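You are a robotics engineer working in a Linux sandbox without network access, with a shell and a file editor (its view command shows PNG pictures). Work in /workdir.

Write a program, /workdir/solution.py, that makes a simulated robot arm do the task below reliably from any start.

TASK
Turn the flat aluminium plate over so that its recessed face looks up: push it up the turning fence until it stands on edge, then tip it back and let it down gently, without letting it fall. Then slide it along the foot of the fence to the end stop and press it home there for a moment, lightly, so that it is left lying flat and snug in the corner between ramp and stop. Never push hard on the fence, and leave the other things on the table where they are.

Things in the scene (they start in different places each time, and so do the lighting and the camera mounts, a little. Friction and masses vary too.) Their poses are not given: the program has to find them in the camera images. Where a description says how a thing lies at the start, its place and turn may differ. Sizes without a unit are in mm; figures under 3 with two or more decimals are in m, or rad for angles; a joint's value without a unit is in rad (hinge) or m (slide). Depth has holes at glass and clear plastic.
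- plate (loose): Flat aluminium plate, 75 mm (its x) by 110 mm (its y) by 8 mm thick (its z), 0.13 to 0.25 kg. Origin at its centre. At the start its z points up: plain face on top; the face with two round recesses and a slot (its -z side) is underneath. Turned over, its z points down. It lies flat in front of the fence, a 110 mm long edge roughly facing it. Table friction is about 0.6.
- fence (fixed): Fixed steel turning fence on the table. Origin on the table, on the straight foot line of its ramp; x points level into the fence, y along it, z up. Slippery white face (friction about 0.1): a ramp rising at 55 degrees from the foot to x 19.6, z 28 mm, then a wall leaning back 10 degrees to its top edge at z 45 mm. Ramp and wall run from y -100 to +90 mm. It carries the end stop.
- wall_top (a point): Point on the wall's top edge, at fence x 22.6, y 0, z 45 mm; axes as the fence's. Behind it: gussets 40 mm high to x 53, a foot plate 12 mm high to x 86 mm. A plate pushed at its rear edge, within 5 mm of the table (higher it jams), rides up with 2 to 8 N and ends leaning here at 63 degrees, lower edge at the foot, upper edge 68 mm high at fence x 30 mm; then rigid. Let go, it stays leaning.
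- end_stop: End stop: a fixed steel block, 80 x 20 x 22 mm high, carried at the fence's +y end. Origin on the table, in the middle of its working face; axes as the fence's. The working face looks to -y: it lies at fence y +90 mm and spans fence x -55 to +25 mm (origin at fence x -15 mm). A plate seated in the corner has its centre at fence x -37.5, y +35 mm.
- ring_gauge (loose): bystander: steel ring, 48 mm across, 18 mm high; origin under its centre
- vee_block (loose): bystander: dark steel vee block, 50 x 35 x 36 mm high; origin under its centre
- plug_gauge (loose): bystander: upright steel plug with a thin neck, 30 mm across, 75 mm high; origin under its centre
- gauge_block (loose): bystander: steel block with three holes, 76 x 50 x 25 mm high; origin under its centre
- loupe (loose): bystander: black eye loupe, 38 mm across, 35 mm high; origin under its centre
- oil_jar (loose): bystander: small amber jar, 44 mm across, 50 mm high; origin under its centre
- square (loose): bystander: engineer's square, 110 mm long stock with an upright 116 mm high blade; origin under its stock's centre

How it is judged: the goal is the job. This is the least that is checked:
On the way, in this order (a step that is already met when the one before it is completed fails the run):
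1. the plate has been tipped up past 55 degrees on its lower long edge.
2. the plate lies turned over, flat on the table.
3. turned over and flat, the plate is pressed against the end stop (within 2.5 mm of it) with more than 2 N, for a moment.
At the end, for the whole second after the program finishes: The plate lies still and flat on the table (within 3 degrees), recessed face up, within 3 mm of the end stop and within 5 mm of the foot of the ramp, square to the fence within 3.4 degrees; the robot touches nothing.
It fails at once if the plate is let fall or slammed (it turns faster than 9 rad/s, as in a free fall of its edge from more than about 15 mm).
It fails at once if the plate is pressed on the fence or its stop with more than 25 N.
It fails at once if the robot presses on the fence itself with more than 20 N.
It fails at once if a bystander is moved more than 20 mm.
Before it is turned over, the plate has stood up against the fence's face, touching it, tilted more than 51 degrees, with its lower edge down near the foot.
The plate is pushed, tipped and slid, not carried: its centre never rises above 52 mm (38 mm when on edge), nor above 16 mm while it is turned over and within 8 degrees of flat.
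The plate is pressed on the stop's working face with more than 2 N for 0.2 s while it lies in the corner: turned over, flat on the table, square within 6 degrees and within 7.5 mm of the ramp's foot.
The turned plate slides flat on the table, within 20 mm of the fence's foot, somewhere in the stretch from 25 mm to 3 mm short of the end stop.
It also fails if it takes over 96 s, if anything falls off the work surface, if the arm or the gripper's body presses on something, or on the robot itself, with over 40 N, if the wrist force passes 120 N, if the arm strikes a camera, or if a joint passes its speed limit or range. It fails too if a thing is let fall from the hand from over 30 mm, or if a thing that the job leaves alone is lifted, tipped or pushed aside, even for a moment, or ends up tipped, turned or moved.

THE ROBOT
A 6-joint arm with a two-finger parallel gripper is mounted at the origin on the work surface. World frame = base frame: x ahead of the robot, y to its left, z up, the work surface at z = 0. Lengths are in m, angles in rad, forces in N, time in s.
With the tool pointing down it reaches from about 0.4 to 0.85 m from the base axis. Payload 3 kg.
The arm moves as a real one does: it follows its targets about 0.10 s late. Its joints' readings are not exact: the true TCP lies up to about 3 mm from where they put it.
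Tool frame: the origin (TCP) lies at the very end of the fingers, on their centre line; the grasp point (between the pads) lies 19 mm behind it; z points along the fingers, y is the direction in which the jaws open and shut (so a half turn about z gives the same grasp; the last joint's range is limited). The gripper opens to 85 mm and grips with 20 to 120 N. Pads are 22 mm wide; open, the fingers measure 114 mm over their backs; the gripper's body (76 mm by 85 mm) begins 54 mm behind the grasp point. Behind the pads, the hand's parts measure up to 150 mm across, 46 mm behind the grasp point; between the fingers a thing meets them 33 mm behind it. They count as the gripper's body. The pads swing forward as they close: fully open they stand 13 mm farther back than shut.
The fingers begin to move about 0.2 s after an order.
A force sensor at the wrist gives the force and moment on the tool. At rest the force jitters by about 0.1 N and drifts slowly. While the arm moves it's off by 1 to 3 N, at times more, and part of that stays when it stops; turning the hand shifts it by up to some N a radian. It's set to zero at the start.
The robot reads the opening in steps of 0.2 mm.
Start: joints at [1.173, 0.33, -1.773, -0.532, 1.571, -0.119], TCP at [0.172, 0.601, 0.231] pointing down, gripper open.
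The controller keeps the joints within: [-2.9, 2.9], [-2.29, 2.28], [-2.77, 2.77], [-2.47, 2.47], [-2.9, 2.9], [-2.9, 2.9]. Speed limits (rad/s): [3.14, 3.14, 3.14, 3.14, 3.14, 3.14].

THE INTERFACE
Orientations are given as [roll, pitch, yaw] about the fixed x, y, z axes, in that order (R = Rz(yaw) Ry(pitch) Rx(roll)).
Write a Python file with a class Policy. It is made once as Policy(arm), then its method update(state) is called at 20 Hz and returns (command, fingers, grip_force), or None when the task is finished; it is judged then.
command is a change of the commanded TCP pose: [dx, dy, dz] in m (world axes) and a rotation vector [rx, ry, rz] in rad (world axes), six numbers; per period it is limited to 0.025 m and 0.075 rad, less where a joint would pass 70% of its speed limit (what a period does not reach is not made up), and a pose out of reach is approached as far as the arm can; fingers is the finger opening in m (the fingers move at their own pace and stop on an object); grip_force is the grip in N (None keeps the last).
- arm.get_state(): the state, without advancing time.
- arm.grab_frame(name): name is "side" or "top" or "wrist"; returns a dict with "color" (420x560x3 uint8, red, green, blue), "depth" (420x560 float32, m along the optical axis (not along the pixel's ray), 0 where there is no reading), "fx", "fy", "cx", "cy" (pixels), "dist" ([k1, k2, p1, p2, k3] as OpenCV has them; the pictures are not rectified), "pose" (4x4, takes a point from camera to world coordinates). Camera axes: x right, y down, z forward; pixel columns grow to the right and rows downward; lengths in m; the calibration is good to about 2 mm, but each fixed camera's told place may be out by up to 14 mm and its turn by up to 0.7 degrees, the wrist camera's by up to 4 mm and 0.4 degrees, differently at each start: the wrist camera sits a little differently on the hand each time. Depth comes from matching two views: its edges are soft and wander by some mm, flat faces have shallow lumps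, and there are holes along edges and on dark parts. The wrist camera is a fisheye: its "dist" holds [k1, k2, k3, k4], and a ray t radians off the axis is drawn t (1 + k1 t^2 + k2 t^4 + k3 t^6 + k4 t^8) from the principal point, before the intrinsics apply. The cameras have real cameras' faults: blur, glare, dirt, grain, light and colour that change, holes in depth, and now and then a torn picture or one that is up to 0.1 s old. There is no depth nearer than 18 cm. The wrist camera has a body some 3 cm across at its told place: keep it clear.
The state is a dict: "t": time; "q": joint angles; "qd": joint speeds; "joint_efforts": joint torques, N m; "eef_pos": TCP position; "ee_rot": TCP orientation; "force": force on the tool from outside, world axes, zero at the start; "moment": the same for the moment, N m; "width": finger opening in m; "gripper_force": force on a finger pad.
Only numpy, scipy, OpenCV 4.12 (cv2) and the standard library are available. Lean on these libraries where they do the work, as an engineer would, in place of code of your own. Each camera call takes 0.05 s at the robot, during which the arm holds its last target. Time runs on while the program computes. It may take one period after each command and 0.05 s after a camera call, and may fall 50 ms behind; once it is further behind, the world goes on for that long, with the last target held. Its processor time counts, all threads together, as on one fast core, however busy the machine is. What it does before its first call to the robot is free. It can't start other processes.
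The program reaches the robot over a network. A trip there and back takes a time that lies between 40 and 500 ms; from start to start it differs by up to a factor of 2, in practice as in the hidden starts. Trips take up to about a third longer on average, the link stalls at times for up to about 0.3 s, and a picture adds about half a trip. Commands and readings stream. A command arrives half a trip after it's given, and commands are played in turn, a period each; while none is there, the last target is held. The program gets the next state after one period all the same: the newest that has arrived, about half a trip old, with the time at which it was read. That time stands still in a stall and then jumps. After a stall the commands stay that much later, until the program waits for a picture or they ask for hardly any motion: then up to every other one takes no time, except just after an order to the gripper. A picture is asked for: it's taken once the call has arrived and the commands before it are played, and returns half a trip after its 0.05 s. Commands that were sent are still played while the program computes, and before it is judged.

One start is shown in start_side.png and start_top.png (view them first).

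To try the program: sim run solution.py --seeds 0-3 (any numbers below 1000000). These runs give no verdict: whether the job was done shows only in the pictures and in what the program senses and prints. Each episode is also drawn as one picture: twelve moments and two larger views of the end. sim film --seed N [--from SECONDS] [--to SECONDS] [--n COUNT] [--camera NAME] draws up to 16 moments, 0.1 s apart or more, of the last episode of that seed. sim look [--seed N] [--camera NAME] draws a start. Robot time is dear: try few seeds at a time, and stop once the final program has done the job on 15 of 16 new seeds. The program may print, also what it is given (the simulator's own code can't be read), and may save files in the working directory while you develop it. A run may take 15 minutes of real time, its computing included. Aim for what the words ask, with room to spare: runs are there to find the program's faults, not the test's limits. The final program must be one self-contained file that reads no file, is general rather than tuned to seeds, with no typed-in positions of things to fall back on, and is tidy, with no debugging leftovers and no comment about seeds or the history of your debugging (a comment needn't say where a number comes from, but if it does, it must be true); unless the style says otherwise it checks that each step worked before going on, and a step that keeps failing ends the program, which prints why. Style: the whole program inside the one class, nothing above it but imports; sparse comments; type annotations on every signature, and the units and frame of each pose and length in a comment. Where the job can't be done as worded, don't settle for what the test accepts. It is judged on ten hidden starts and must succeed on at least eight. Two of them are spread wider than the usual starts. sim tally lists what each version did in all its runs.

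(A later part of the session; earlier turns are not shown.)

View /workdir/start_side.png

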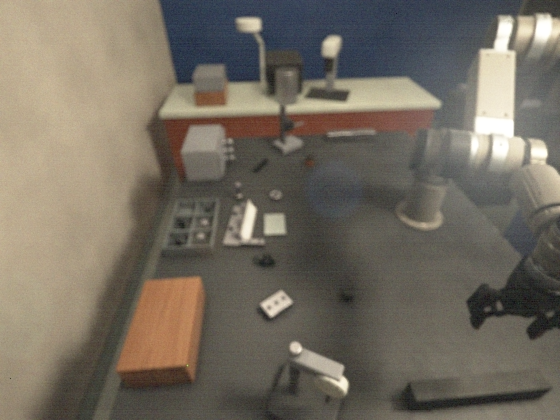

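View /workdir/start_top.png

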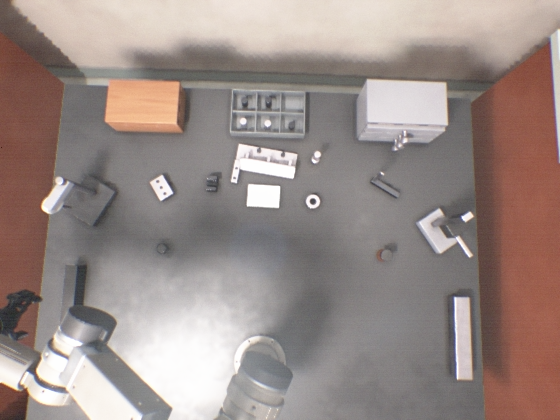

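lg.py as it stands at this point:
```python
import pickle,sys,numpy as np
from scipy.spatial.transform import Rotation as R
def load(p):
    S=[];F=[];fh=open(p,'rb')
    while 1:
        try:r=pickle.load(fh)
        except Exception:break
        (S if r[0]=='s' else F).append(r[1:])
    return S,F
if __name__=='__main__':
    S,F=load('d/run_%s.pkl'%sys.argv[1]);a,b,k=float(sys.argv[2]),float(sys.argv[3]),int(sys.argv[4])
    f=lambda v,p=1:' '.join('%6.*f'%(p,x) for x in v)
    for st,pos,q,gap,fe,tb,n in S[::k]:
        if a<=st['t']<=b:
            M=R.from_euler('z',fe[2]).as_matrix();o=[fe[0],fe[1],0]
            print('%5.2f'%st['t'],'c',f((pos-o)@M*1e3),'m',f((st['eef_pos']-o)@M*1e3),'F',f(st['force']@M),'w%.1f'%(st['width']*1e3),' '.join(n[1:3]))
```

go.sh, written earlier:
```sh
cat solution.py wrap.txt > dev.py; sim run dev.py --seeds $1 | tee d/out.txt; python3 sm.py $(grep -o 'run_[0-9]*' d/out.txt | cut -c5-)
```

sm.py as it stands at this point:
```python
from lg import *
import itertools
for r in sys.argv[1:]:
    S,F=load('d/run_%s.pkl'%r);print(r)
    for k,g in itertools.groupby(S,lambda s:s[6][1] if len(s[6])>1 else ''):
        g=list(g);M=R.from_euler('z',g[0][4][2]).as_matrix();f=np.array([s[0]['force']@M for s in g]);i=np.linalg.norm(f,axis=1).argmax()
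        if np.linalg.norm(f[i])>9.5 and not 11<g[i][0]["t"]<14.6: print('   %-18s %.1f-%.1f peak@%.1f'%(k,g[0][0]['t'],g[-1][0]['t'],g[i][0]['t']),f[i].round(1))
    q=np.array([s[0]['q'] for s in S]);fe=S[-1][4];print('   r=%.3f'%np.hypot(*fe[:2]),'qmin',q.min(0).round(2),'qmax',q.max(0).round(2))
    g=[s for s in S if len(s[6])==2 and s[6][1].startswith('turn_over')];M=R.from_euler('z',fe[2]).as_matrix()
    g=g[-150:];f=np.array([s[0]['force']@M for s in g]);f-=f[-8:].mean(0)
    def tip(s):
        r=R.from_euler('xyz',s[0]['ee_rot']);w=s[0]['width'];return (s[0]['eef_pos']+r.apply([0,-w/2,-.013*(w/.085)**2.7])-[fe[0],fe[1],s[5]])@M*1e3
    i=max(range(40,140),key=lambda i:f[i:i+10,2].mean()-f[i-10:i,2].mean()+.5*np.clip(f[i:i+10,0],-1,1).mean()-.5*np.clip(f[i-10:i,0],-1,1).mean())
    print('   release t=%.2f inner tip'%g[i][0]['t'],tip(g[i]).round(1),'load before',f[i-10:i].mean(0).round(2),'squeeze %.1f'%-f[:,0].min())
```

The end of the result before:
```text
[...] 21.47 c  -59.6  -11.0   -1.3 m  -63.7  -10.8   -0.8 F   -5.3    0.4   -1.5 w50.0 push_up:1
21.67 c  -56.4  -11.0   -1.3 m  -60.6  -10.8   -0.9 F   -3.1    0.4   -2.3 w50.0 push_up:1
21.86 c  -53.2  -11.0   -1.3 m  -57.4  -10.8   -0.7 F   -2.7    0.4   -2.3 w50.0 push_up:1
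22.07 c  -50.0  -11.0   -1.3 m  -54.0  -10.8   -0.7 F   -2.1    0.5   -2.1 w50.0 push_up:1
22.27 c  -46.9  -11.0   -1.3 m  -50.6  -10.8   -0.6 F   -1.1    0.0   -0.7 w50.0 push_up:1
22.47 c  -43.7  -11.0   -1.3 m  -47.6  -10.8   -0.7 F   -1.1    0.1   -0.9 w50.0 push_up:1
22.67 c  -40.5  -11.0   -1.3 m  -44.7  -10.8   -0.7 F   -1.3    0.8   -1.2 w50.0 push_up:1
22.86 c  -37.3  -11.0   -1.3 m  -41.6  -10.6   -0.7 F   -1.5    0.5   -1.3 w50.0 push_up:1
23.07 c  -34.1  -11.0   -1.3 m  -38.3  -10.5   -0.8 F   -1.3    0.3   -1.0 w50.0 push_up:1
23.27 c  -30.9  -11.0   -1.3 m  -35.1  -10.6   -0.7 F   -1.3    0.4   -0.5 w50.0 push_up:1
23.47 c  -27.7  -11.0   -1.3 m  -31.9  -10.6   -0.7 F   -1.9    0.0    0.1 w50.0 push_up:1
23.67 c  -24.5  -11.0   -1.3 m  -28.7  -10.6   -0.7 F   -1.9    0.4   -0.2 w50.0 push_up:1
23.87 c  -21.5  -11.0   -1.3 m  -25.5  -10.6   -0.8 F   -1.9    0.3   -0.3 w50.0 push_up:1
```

```bash
cd /workdir; python3 lg.py 338316 37 45 3 | cut -c1-82; sim film --seed 102 --from 38 --to 42.5 --n 16 --camera wrist
```

View /workdir/pics/part_6_102.png

```text
37.10 c  -39.4   -7.8   25.5 m  -41.9   -7.3   28.3 F   -0.7    0.1   -0.3 w51.9 t
37.25 c  -38.8   -7.8   23.6 m  -41.0   -7.5   26.6 F   -1.0    0.3   -0.4 w53.9 t
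37.40 c  -38.1   -7.8   21.7 m  -39.7   -7.7   25.0 F   -1.0    0.4   -0.9 w55.7 t
37.54 c  -37.5   -7.8   19.8 m  -38.8   -7.8   23.3 F   -1.1    0.1   -0.7 w57.4 t
37.70 c  -36.8   -7.8   18.0 m  -37.9   -8.0   21.5 F   -1.1    0.1   -0.5 w59.2 t
37.85 c  -36.1   -7.8   16.2 m  -37.2   -8.1   19.6 F   -1.0    0.0   -0.6 w61.0 t
38.00 c  -35.5   -7.8   14.4 m  -36.5   -8.2   17.8 F   -1.0    0.2   -0.5 w62.5 t
38.15 c  -35.5   -7.8   12.9 m  -35.8   -8.3   16.0 F   -1.0   -0.2   -0.4 w64.1 t
38.30 c  -35.6   -7.8   11.4 m  -35.4   -8.4   14.3 F   -0.9   -0.0   -1.0 w65.7 t
38.45 c  -35.6   -7.8    9.9 m  -35.5   -8.4   12.8 F   -1.1    0.2   -0.7 w66.1 t
38.59 c  -35.5   -7.8    8.4 m  -35.5   -8.4   11.4 F   -1.0    0.1   -0.9 w66.1 t
38.74 c  -35.5   -7.8    7.0 m  -35.5   -8.4    9.9 F   -1.0   -0.2   -0.9 w66.1 t
38.90 c  -35.4   -7.8    5.7 m  -35.4   -8.4    8.4 F   -0.5   -0.0   -0.8 w66.1 t
39.05 c  -35.3   -7.8    4.3 m  -35.4   -8.0    7.0 F   -1.2   -0.3   -0.9 w66.1 t
39.20 c  -35.4   -7.8    3.0 m  -35.4   -7.6    5.6 F   -4.5   -1.0    0.4 w66.1 t
39.35 c  -36.1   -7.8    2.0 m  -35.5   -7.5    4.1 F   -6.5   -0.1    0.8 w66.1 t
39.50 c  -37.0   -7.8    2.0 m  -35.9   -7.4    2.9 F   -4.8   -0.0   -0.0 w66.1 t
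39.65 c  -37.6   -7.8    2.0 m  -35.9   -7.4    2.7 F   -4.2   -0.2    0.2 w66.1 t
39.79 c  -38.4   -7.8    2.0 m  -35.8   -7.4    2.9 F   -5.7   -0.1    0.4 w66.1 t
39.95 c  -39.2   -7.8    2.0 m  -35.6   -7.5    3.2 F   -6.5    0.2    0.5 w66.1 t
40.10 c  -40.0   -7.8    2.0 m  -35.5   -7.5    3.4 F   -6.2    0.1    0.3 w66.1 t
40.25 c  -40.6   -7.8    2.0 m  -35.6   -7.5    3.6 F   -2.3   -0.3   -0.5 w66.1 t
40.40 c  -41.1   -7.8    2.0 m  -37.6   -7.1    3.3 F   -1.1    0.1   -0.4 w66.1 t
40.55 c  -41.5   -7.8    2.0 m  -39.5   -6.8    2.9 F   -1.2    0.1   -1.2 w66.1 t
40.69 c  -41.9   -7.8    2.0 m  -40.5   -6.7    2.7 F   -0.9   -0.0   -0.8 w66.1 t
40.85 c  -42.3   -7.8    2.0 m  -41.1   -6.6    2.6 F   -0.5    0.3   -0.5 w66.1 t
41.00 c  -42.7   -7.8    2.0 m  -41.7   -6.5    2.6 F   -0.1    0.1    0.2 w66.1 t
41.14 c  -43.1   -7.8    2.0 m  -42.0   -6.5    2.6 F    0.1    0.6    0.6 w66.1 t
41.30 c  -43.4   -7.8    2.0 m  -42.4   -7.2    2.6 F    0.2    0.4    0.8 w66.1 t
41.45 c  -43.7   -7.8    2.0 m  -42.8   -7.4    2.6 F    0.7    0.3    0.8 w66.1 t
41.60 c  -44.0   -7.8    2.0 m  -43.2   -7.5    2.6 F    0.6    0.0    1.0 w66.1 t
41.75 c  -44.3   -7.8    2.0 m  -43.5   -7.5    2.6 F    0.8   -0.1    1.1 w66.1 t
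41.89 c  -44.6   -7.8    2.0 m  -43.8   -7.5    2.6 F    0.9   -0.1    1.1 w66.1 t
42.05 c  -44.9   -7.8    2.0 m  -44.1   -7.5    2.6 F    0.9   -0.1    1.4 w66.1 t
42.20 c  -45.1   -7.8    2.0 m  -44.4   -7.5    2.5 F    1.1   -0.2    1.4 w66.1 t
42.35 c  -45.4   -7.8    2.0 m  -44.7   -7.5    2.5 F    1.2   -0.3    1.6 w66.1 t
42.49 c  -45.7   -7.8    2.0 m  -45.0   -7.5    2.5 F    1.2    0.2    1.6 w66.1 t
42.65 c  -46.0   -7.8    2.0 m  -45.2   -7.5    2.6 F    1.0   -0.0    1.4 w66.1 t
42.80 c  -46.2   -7.8    2.0 m  -45.5   -7.5    2.5 F    1.1   -0.1    1.4 w66.1 t
42.95 c  -46.5   -7.8    2.0 m  -45.8   -7.5    2.5 F    1.3   -0.3    1.5 w66.1 t
43.09 c  -46.8   -7.8    2.0 m  -46.0   -7.5    2.6 F    1.3   -0.2    1.5 w66.1 t
43.25 c  -47.0   -7.8    2.0 m  -46.3   -7.5    2.6 F    1.2   -0.1    1.7 w66.1 t
43.39 c  -47.3   -7.8    2.0 m  -46.6   -7.5    2.5 F    1.2   -0.2    1.7 w66.1 t
43.55 c  -47.4   -7.8    2.0 m  -46.9   -7.5    2.5 F    1.3   -0.0    1.6 w66.1 t
43.70 c  -47.9   -7.8    2.0 m  -47.2   -7.5    2.5 F    1.3   -0.0    1.6 w66.1 t
43.84 c  -48.8   -7.8    2.0 m  -47.4   -7.5    2.5 F    1.4    0.0    1.6 w66.1 t
44.00 c  -49.8   -7.8    2.0 m  -47.9   -7.5    2.5 F    1.5    0.0    1.8 w66.1 t
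44.15 c  -50.9   -7.8    2.0 m  -48.9   -7.6    2.5 F    1.4    0.1    1.8 w66.1 t
44.30 c  -51.9   -7.8    2.0 m  -49.9   -7.6    2.5 F    1.6   -0.0    1.6 w66.1 t
44.45 c  -53.0   -7.8    2.0 m  -51.0   -7.6    2.5 F    1.7   -0.2    1.7 w66.1 t
44.60 c  -53.9   -7.8    2.0 m  -52.0   -7.6    2.5 F    1.4   -0.0    1.6 w66.1 t
44.75 c  -54.4   -7.8    2.0 m  -53.1   -7.7    2.5 F    1.2   -0.1    1.6 w66.1 t
44.90 c  -54.4   -7.8    2.0 m  -53.9   -7.7    2.5 F    1.3    0.1    1.8 w66.1 t
picture: /workdir/pics/part_6_102.png
```

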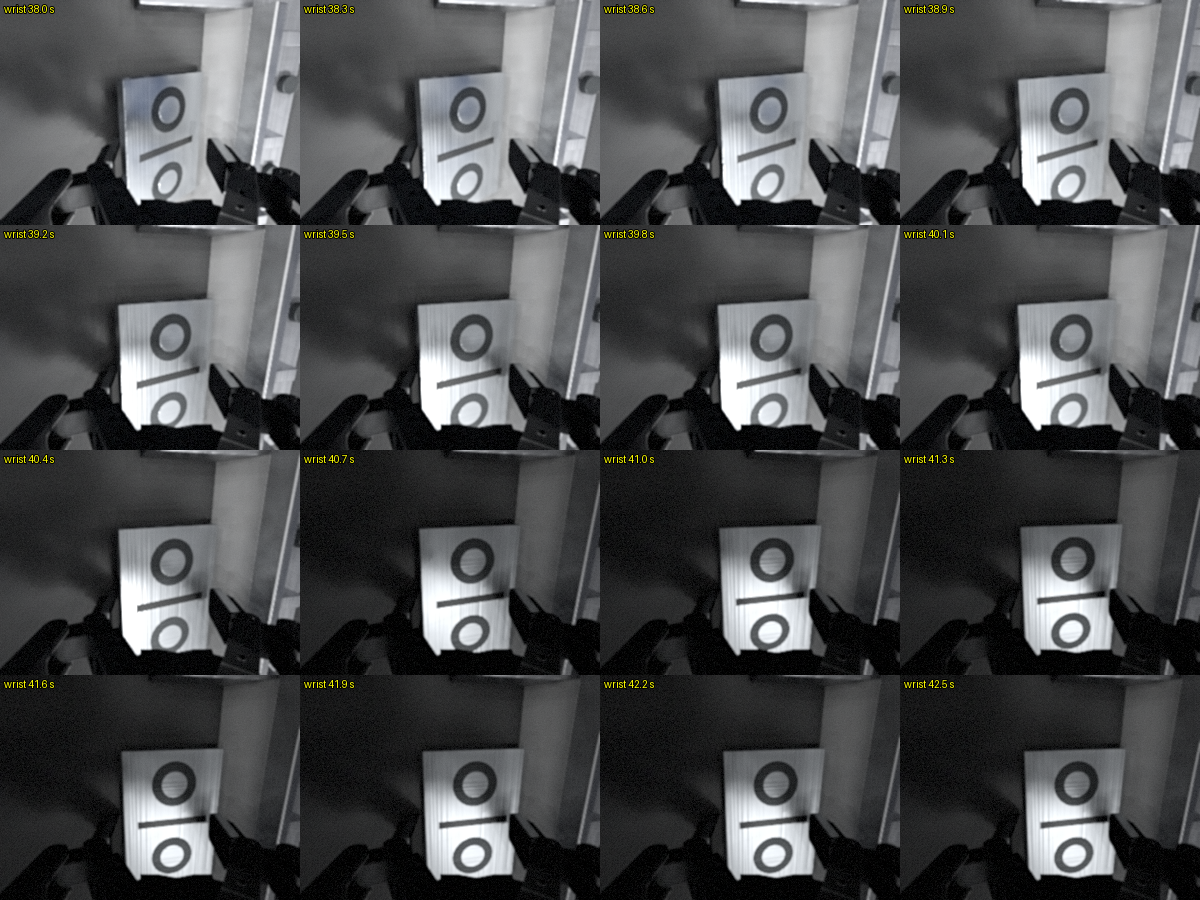

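```bash
cd /workdir; md5sum solution.py; sed -i 's/not 11<g\[i\]\[0\]\["t"\]<14.6/k!="push_up:125"/' sm.py; sh go.sh 200-203 | grep -v -e "^    plate" -e "^    lean"; sh go.sh 204-207 | grep -v -e "^    plate" -e "^    lean"
```

```text
af912b56e6e219f12fd671ef511c4546  solution.py
seed 200: ran (59.91 s, 0.06 s of it while the program computed)
  peaks (forces smoothed over 0.04 s; joint_speed as a share of its limit): {'wrist_N': 13.43, 'joint_speed': 0.46}
  printed:
    LOG d/run_349172
    Plate seated: 1.1 mm from the foot, 0.9 mm from the stop, -0.1 degrees off square, pressed with 6.9 N.
seed 201: ran (60.61 s, 0.07 s of it while the program computed)
  peaks (forces smoothed over 0.04 s; joint_speed as a share of its limit): {'wrist_N': 15.5, 'joint_speed': 0.42}
  printed:
    LOG d/run_344650
    Plate seated: 0.8 mm from the foot, 1.0 mm from the stop, -0.1 degrees off square, pressed with 6.5 N.
seed 202: ran (61.93 s, 0.07 s of it while the program computed)
  peaks (forces smoothed over 0.04 s; joint_speed as a share of its limit): {'wrist_N': 15.8, 'joint_speed': 0.44}
  printed:
    LOG d/run_343010
    Plate seated: 0.8 mm from the foot, 1.2 mm from the stop, -0.3 degrees off square, pressed with 6.8 N.
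seed 203: ran (68.99 s, 0.06 s of it while the program computed)
  peaks (forces smoothed over 0.04 s; joint_speed as a share of its limit): {'wrist_N': 16.67, 'joint_speed': 0.43}
  printed:
    LOG d/run_363378
    Plate seated: 1.5 mm from the foot, 0.6 mm from the stop, 0.1 degrees off square, pressed with 6.4 N.
4 run
349172
   push_up:128        14.3-23.0 peak@21.5 [-7.1 -0.2  9.7]
   r=0.554 qmin [-0.03 -0.04 -2.61 -2.26  1.47 -1.46] qmax [ 1.17  1.09 -1.68 -0.38  1.57  0.38]
   release t=39.86 inner tip [-75.9  -6.7   2.9] load before [-0.99  0.24 -0.66] squeeze 7.6
344650
   r=0.612 qmin [-0.18 -0.02 -2.45 -2.22  1.57 -1.81] qmax [ 1.17  1.12 -1.68 -0.38  1.62 -0.04]
   release t=40.29 inner tip [-75.5  -6.5   3.3] load before [-0.68  0.25 -0.94] squeeze 1.8
343010
   push_up:128        14.6-24.2 peak@21.4 [-10.7  -0.1   6. ]
   r=0.587 qmin [-0.27 -0.09 -2.58 -2.29  1.57 -1.95] qmax [ 1.17  1.13 -1.68 -0.38  1.69 -0.12]
   release t=41.40 inner tip [-75.5  -8.4   3.3] load before [-0.63  0.23 -0.46] squeeze 1.7
363378
   r=0.636 qmin [-0.14  0.01 -2.41 -2.12  1.52 -1.59] qmax [ 1.17  1.1  -1.68 -0.38  1.57  0.15]
   release t=42.12 inner tip [-76.5   1.    3.3] load before [-0.61  0.02 -0.68] squeeze 1.1
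seed 204: ran (63.47 s, 0.06 s of it while the program computed)
  peaks (forces smoothed over 0.04 s; joint_speed as a share of its limit): {'wrist_N': 17.46, 'joint_speed': 0.41}
  printed:
    LOG d/run_331497
    Plate seated: 1.1 mm from the foot, 0.1 mm from the stop, 0.5 degrees off square, pressed with 7.1 N.
seed 205: ran (62.12 s, 0.06 s of it while the program computed)
  peaks (forces smoothed over 0.04 s; joint_speed as a share of its limit): {'wrist_N': 13.76, 'joint_speed': 0.41}
  printed:
    LOG d/run_352725
    Plate seated: 1.0 mm from the foot, 0.9 mm from the stop, -0.2 degrees off square, pressed with 6.7 N.
seed 206: ran (61.29 s)
  peaks (forces smoothed over 0.04 s; joint_speed as a share of its limit): {'wrist_N': 21.33, 'joint_speed': 0.41}
  printed:
    LOG d/run_341371
    Plate seated: 1.5 mm from the foot, 0.7 mm from the stop, 0.0 degrees off square, pressed with 6.7 N.
seed 207: ran (60.48 s, 0.06 s of it while the program computed)
  peaks (forces smoothed over 0.04 s; joint_speed as a share of its limit): {'wrist_N': 16.9, 'joint_speed': 0.49}
  printed:
    LOG d/run_352883
    Plate seated: 0.3 mm from the foot, 0.2 mm from the stop, 0.1 degrees off square, pressed with 6.8 N.
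4 run
331497
   r=0.628 qmin [-0.09  0.04 -2.48 -2.15  1.5  -1.54] qmax [ 1.17  1.1  -1.68 -0.38  1.57  0.3 ]
   release t=42.47 inner tip [-75.9 -18.1   3.4] load before [-0.6   0.18 -1.16] squeeze 1.6
352725
   r=0.620 qmin [-0.19 -0.01 -2.46 -2.19  1.53 -1.62] qmax [ 1.17  1.11 -1.68 -0.38  1.57  0.28]
   release t=41.30 inner tip [-76.1 -20.9   3.4] load before [-0.33 -0.03 -0.98] squeeze 1.4
341371
   r=0.627 qmin [-0.22 -0.01 -2.38 -2.17  1.57 -1.72] qmax [ 1.17  1.11 -1.68 -0.38  1.58  0.06]
   release t=40.25 inner tip [-76.3 -17.    3.3] load before [-0.15  0.23 -0.58] squeeze 1.0
352883
   push_up:137        22.9-24.2 peak@23.2 [-8.   0.1 10.3]
   r=0.524 qmin [-0.54 -0.34 -2.69 -2.23  1.57 -2.16] qmax [ 1.17  1.05 -1.68 -0.38  1.71 -0.12]
   release t=39.98 inner tip [-74.6  -7.9   2.5] load before [-0.77  0.06 -0.98] squeeze 1.1
```

```bash
cd /workdir; sim run solution.py --seeds 208-211; sim run solution.py --seeds 212-215; sim tally; md5sum solution.py; awk 'length>120' solution.py; python3 - <<'E'
import cv2,glob,numpy as np
im=[cv2.resize(cv2.imread(sorted(glob.glob('pics/film_*_%d.png'%s))[-1])[675:,:600],(440,330),interpolation=cv2.INTER_AREA) for s in range(200,216)]
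cv2.imwrite('d/v.png',np.vstack([np.hstack(im[i:i+4]) for i in range(0,16,4)]))
E
```

View /workdir/d/v.png

```text
seed 208: ran (60.0 s, 0.06 s of it while the program computed)
  peaks (forces smoothed over 0.04 s; joint_speed as a share of its limit): {'wrist_N': 23.4, 'joint_speed': 0.49}
  printed:
    Plate seated: 0.5 mm from the foot, 0.8 mm from the stop, 0.1 degrees off square, pressed with 7.1 N.
seed 209: ran (62.25 s, 0.05 s of it while the program computed)
  peaks (forces smoothed over 0.04 s; joint_speed as a share of its limit): {'wrist_N': 20.25, 'joint_speed': 0.41}
  printed:
    Plate seated: 1.3 mm from the foot, 0.6 mm from the stop, -0.0 degrees off square, pressed with 6.7 N.
seed 210: ran (63.23 s, 0.06 s of it while the program computed)
  peaks (forces smoothed over 0.04 s; joint_speed as a share of its limit): {'wrist_N': 16.09, 'joint_speed': 0.47}
  printed:
    Plate seated: 0.6 mm from the foot, 0.1 mm from the stop, -0.1 degrees off square, pressed with 6.9 N.
seed 211: ran (65.47 s, 0.06 s of it while the program computed)
  peaks (forces smoothed over 0.04 s; joint_speed as a share of its limit): {'wrist_N': 23.95, 'joint_speed': 0.51}
  printed:
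    Plate seated: 0.9 mm from the foot, 0.7 mm from the stop, -0.3 degrees off square, pressed with 6.8 N.
seed 208 drawn, picture: /workdir/pics/film_40_208.png
seed 209 drawn, picture: /workdir/pics/film_40_209.png
seed 210 drawn, picture: /workdir/pics/film_40_210.png
seed 211 drawn, picture: /workdir/pics/film_40_211.png
4 run
seed 212: ran (62.78 s, 0.06 s of it while the program computed)
  peaks (forces smoothed over 0.04 s; joint_speed as a share of its limit): {'wrist_N': 20.3, 'joint_speed': 0.46}
  printed:
    Plate seated: 0.6 mm from the foot, 0.6 mm from the stop, 0.2 degrees off square, pressed with 6.7 N.
seed 213: ran (60.68 s, 0.06 s of it while the program computed)
  peaks (forces smoothed over 0.04 s; joint_speed as a share of its limit): {'wrist_N': 13.8, 'joint_speed': 0.44}
  printed:
    Plate seated: 1.2 mm from the foot, 0.5 mm from the stop, 0.0 degrees off square, pressed with 6.2 N.
seed 214: ran (61.08 s, 0.06 s of it while the program computed)
  peaks (forces smoothed over 0.04 s; joint_speed as a share of its limit): {'wrist_N': 16.41, 'joint_speed': 0.45}
  printed:
    Plate seated: 0.5 mm from the foot, 0.6 mm from the stop, -0.1 degrees off square, pressed with 6.7 N.
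seed 215: ran (62.72 s, 0.06 s of it while the program computed)
  peaks (forces smoothed over 0.04 s; joint_speed as a share of its limit): {'wrist_N': 24.78, 'joint_speed': 0.39}
  printed:
    Plate seated: 0.5 mm from the foot, 1.2 mm from the stop, 0.0 degrees off square, pressed with 6.7 N.
seed 212 drawn, picture: /workdir/pics/film_44_212.png
seed 213 drawn, picture: /workdir/pics/film_44_213.png
seed 214 drawn, picture: /workdir/pics/film_44_214.png
seed 215 drawn, picture: /workdir/pics/film_44_215.png
4 run
version 1, probe.py: 1 runs, on seeds 0; peak wrist force 3 N, highest fall 0 mm, largest shift of a thing to be left alone 0 mm
version 2, dev.py: 1 runs, on seeds 0; peak wrist force 120 N, highest fall 0 mm, largest shift of a thing to be left alone 0 mm
version 3, dev.py: 1 runs, on seeds 0; peak wrist force 27 N, highest fall 0 mm, largest shift of a thing to be left alone 0 mm
version 4, dev.py: 3 runs, on seeds 0-2; peak wrist force 20 N, highest fall 2 mm, largest shift of a thing to be left alone 0 mm
version 5, dev.py: 4 runs, on seeds 3-6; peak wrist force 23 N, highest fall 0 mm, largest shift of a thing to be left alone 0 mm
version 6, dev.py: 3 runs, on seeds 6-8; peak wrist force 27 N, highest fall 0 mm, largest shift of a thing to be left alone 0 mm
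version 7, dev.py: 4 runs, on seeds 6-9; peak wrist force 26 N, highest fall 0 mm, largest shift of a thing to be left alone 0 mm
version 8, dev.py: 4 runs, on seeds 6-9; peak wrist force 26 N, highest fall 0 mm, largest shift of a thing to be left alone 0 mm
version 9, dev.py: 6 runs, on seeds 100-105; peak wrist force 27 N, highest fall 0 mm, largest shift of a thing to be left alone 0 mm
version 10, dev.py: 9 runs, on seeds 102,200-207; peak wrist force 21 N, highest fall 0 mm, largest shift of a thing to be left alone 0 mm
version 11, solution.py as it stands: 8 runs, on seeds 208-215; peak wrist force 25 N, highest fall 0 mm, largest shift of a thing to be left alone 0 mm
af912b56e6e219f12fd671ef511c4546  solution.py
```

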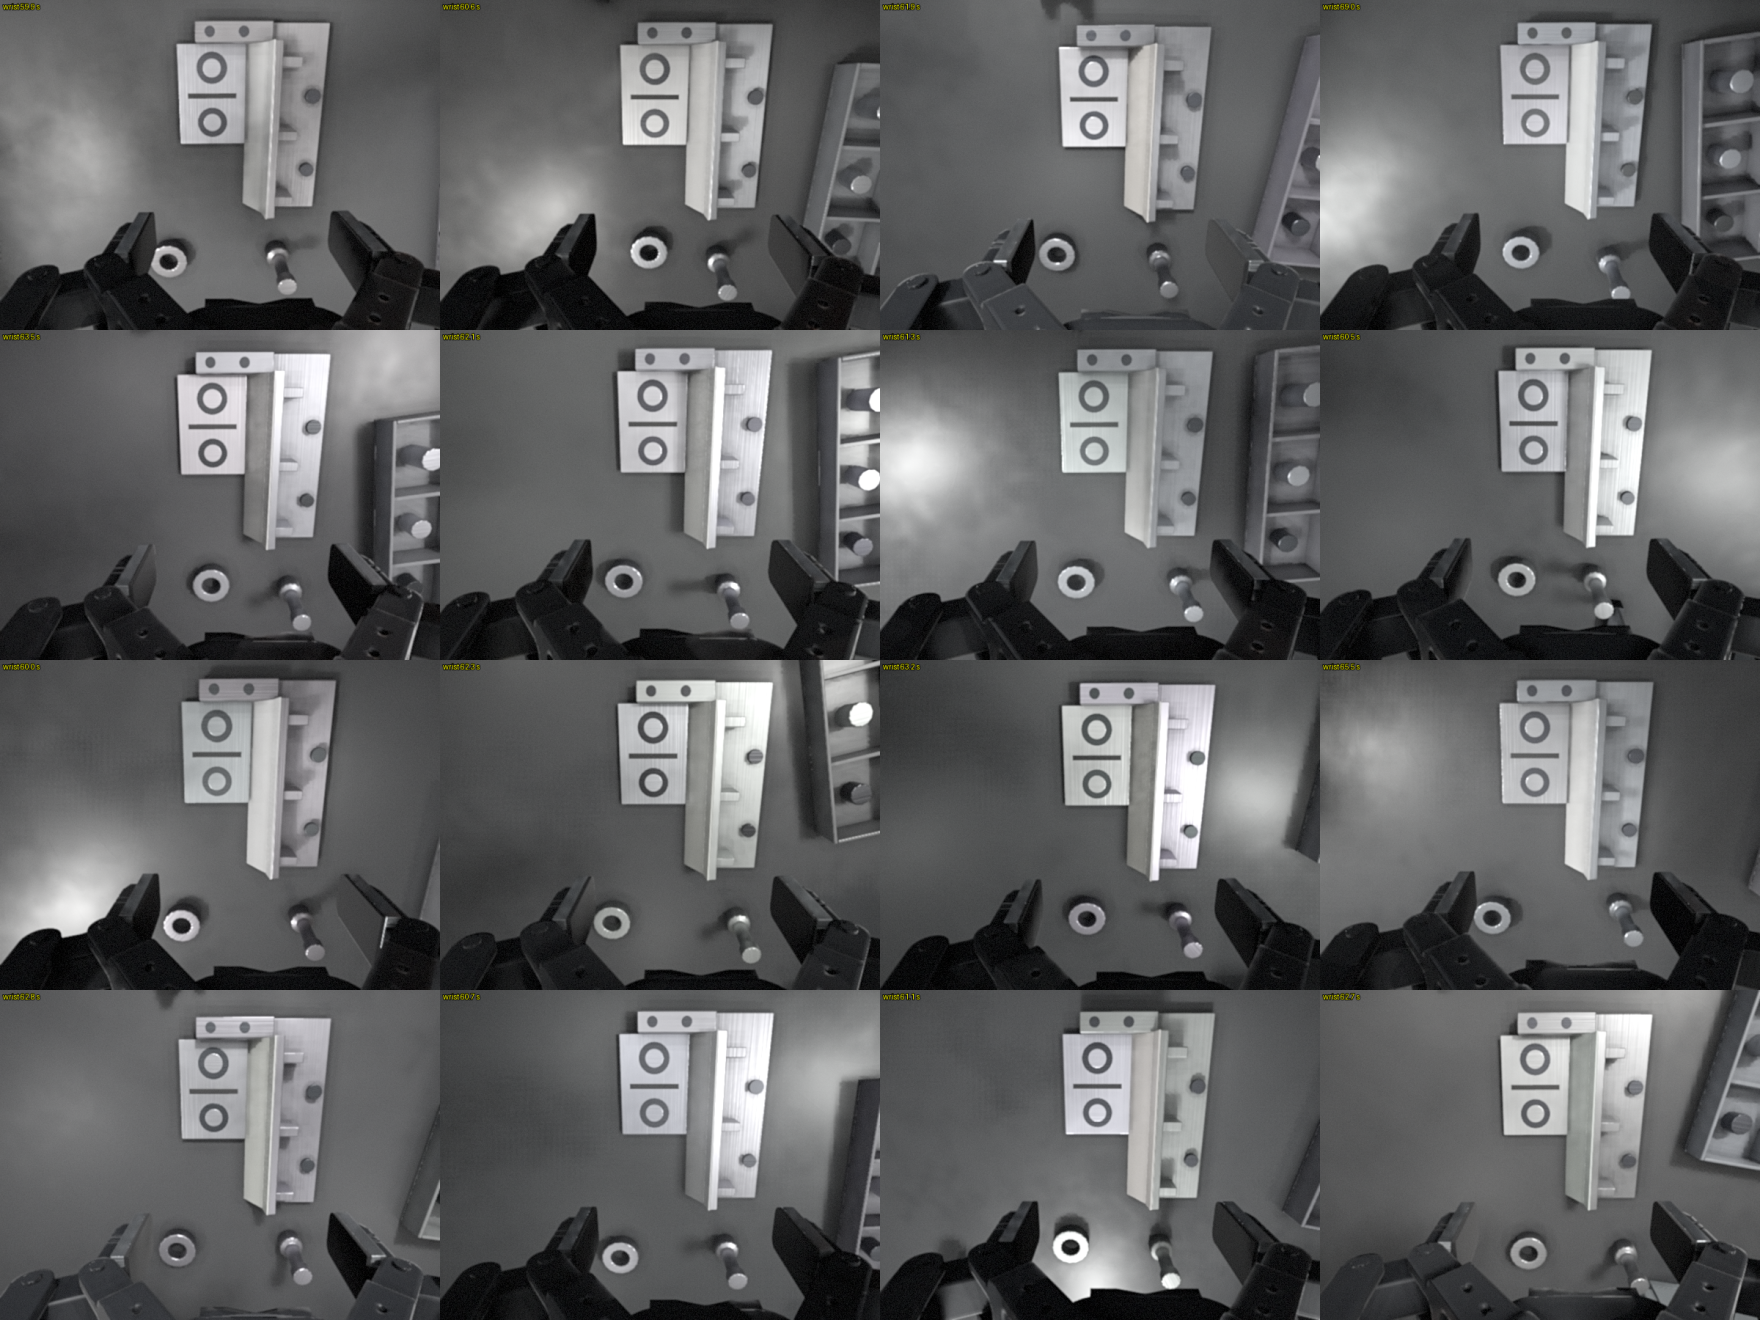

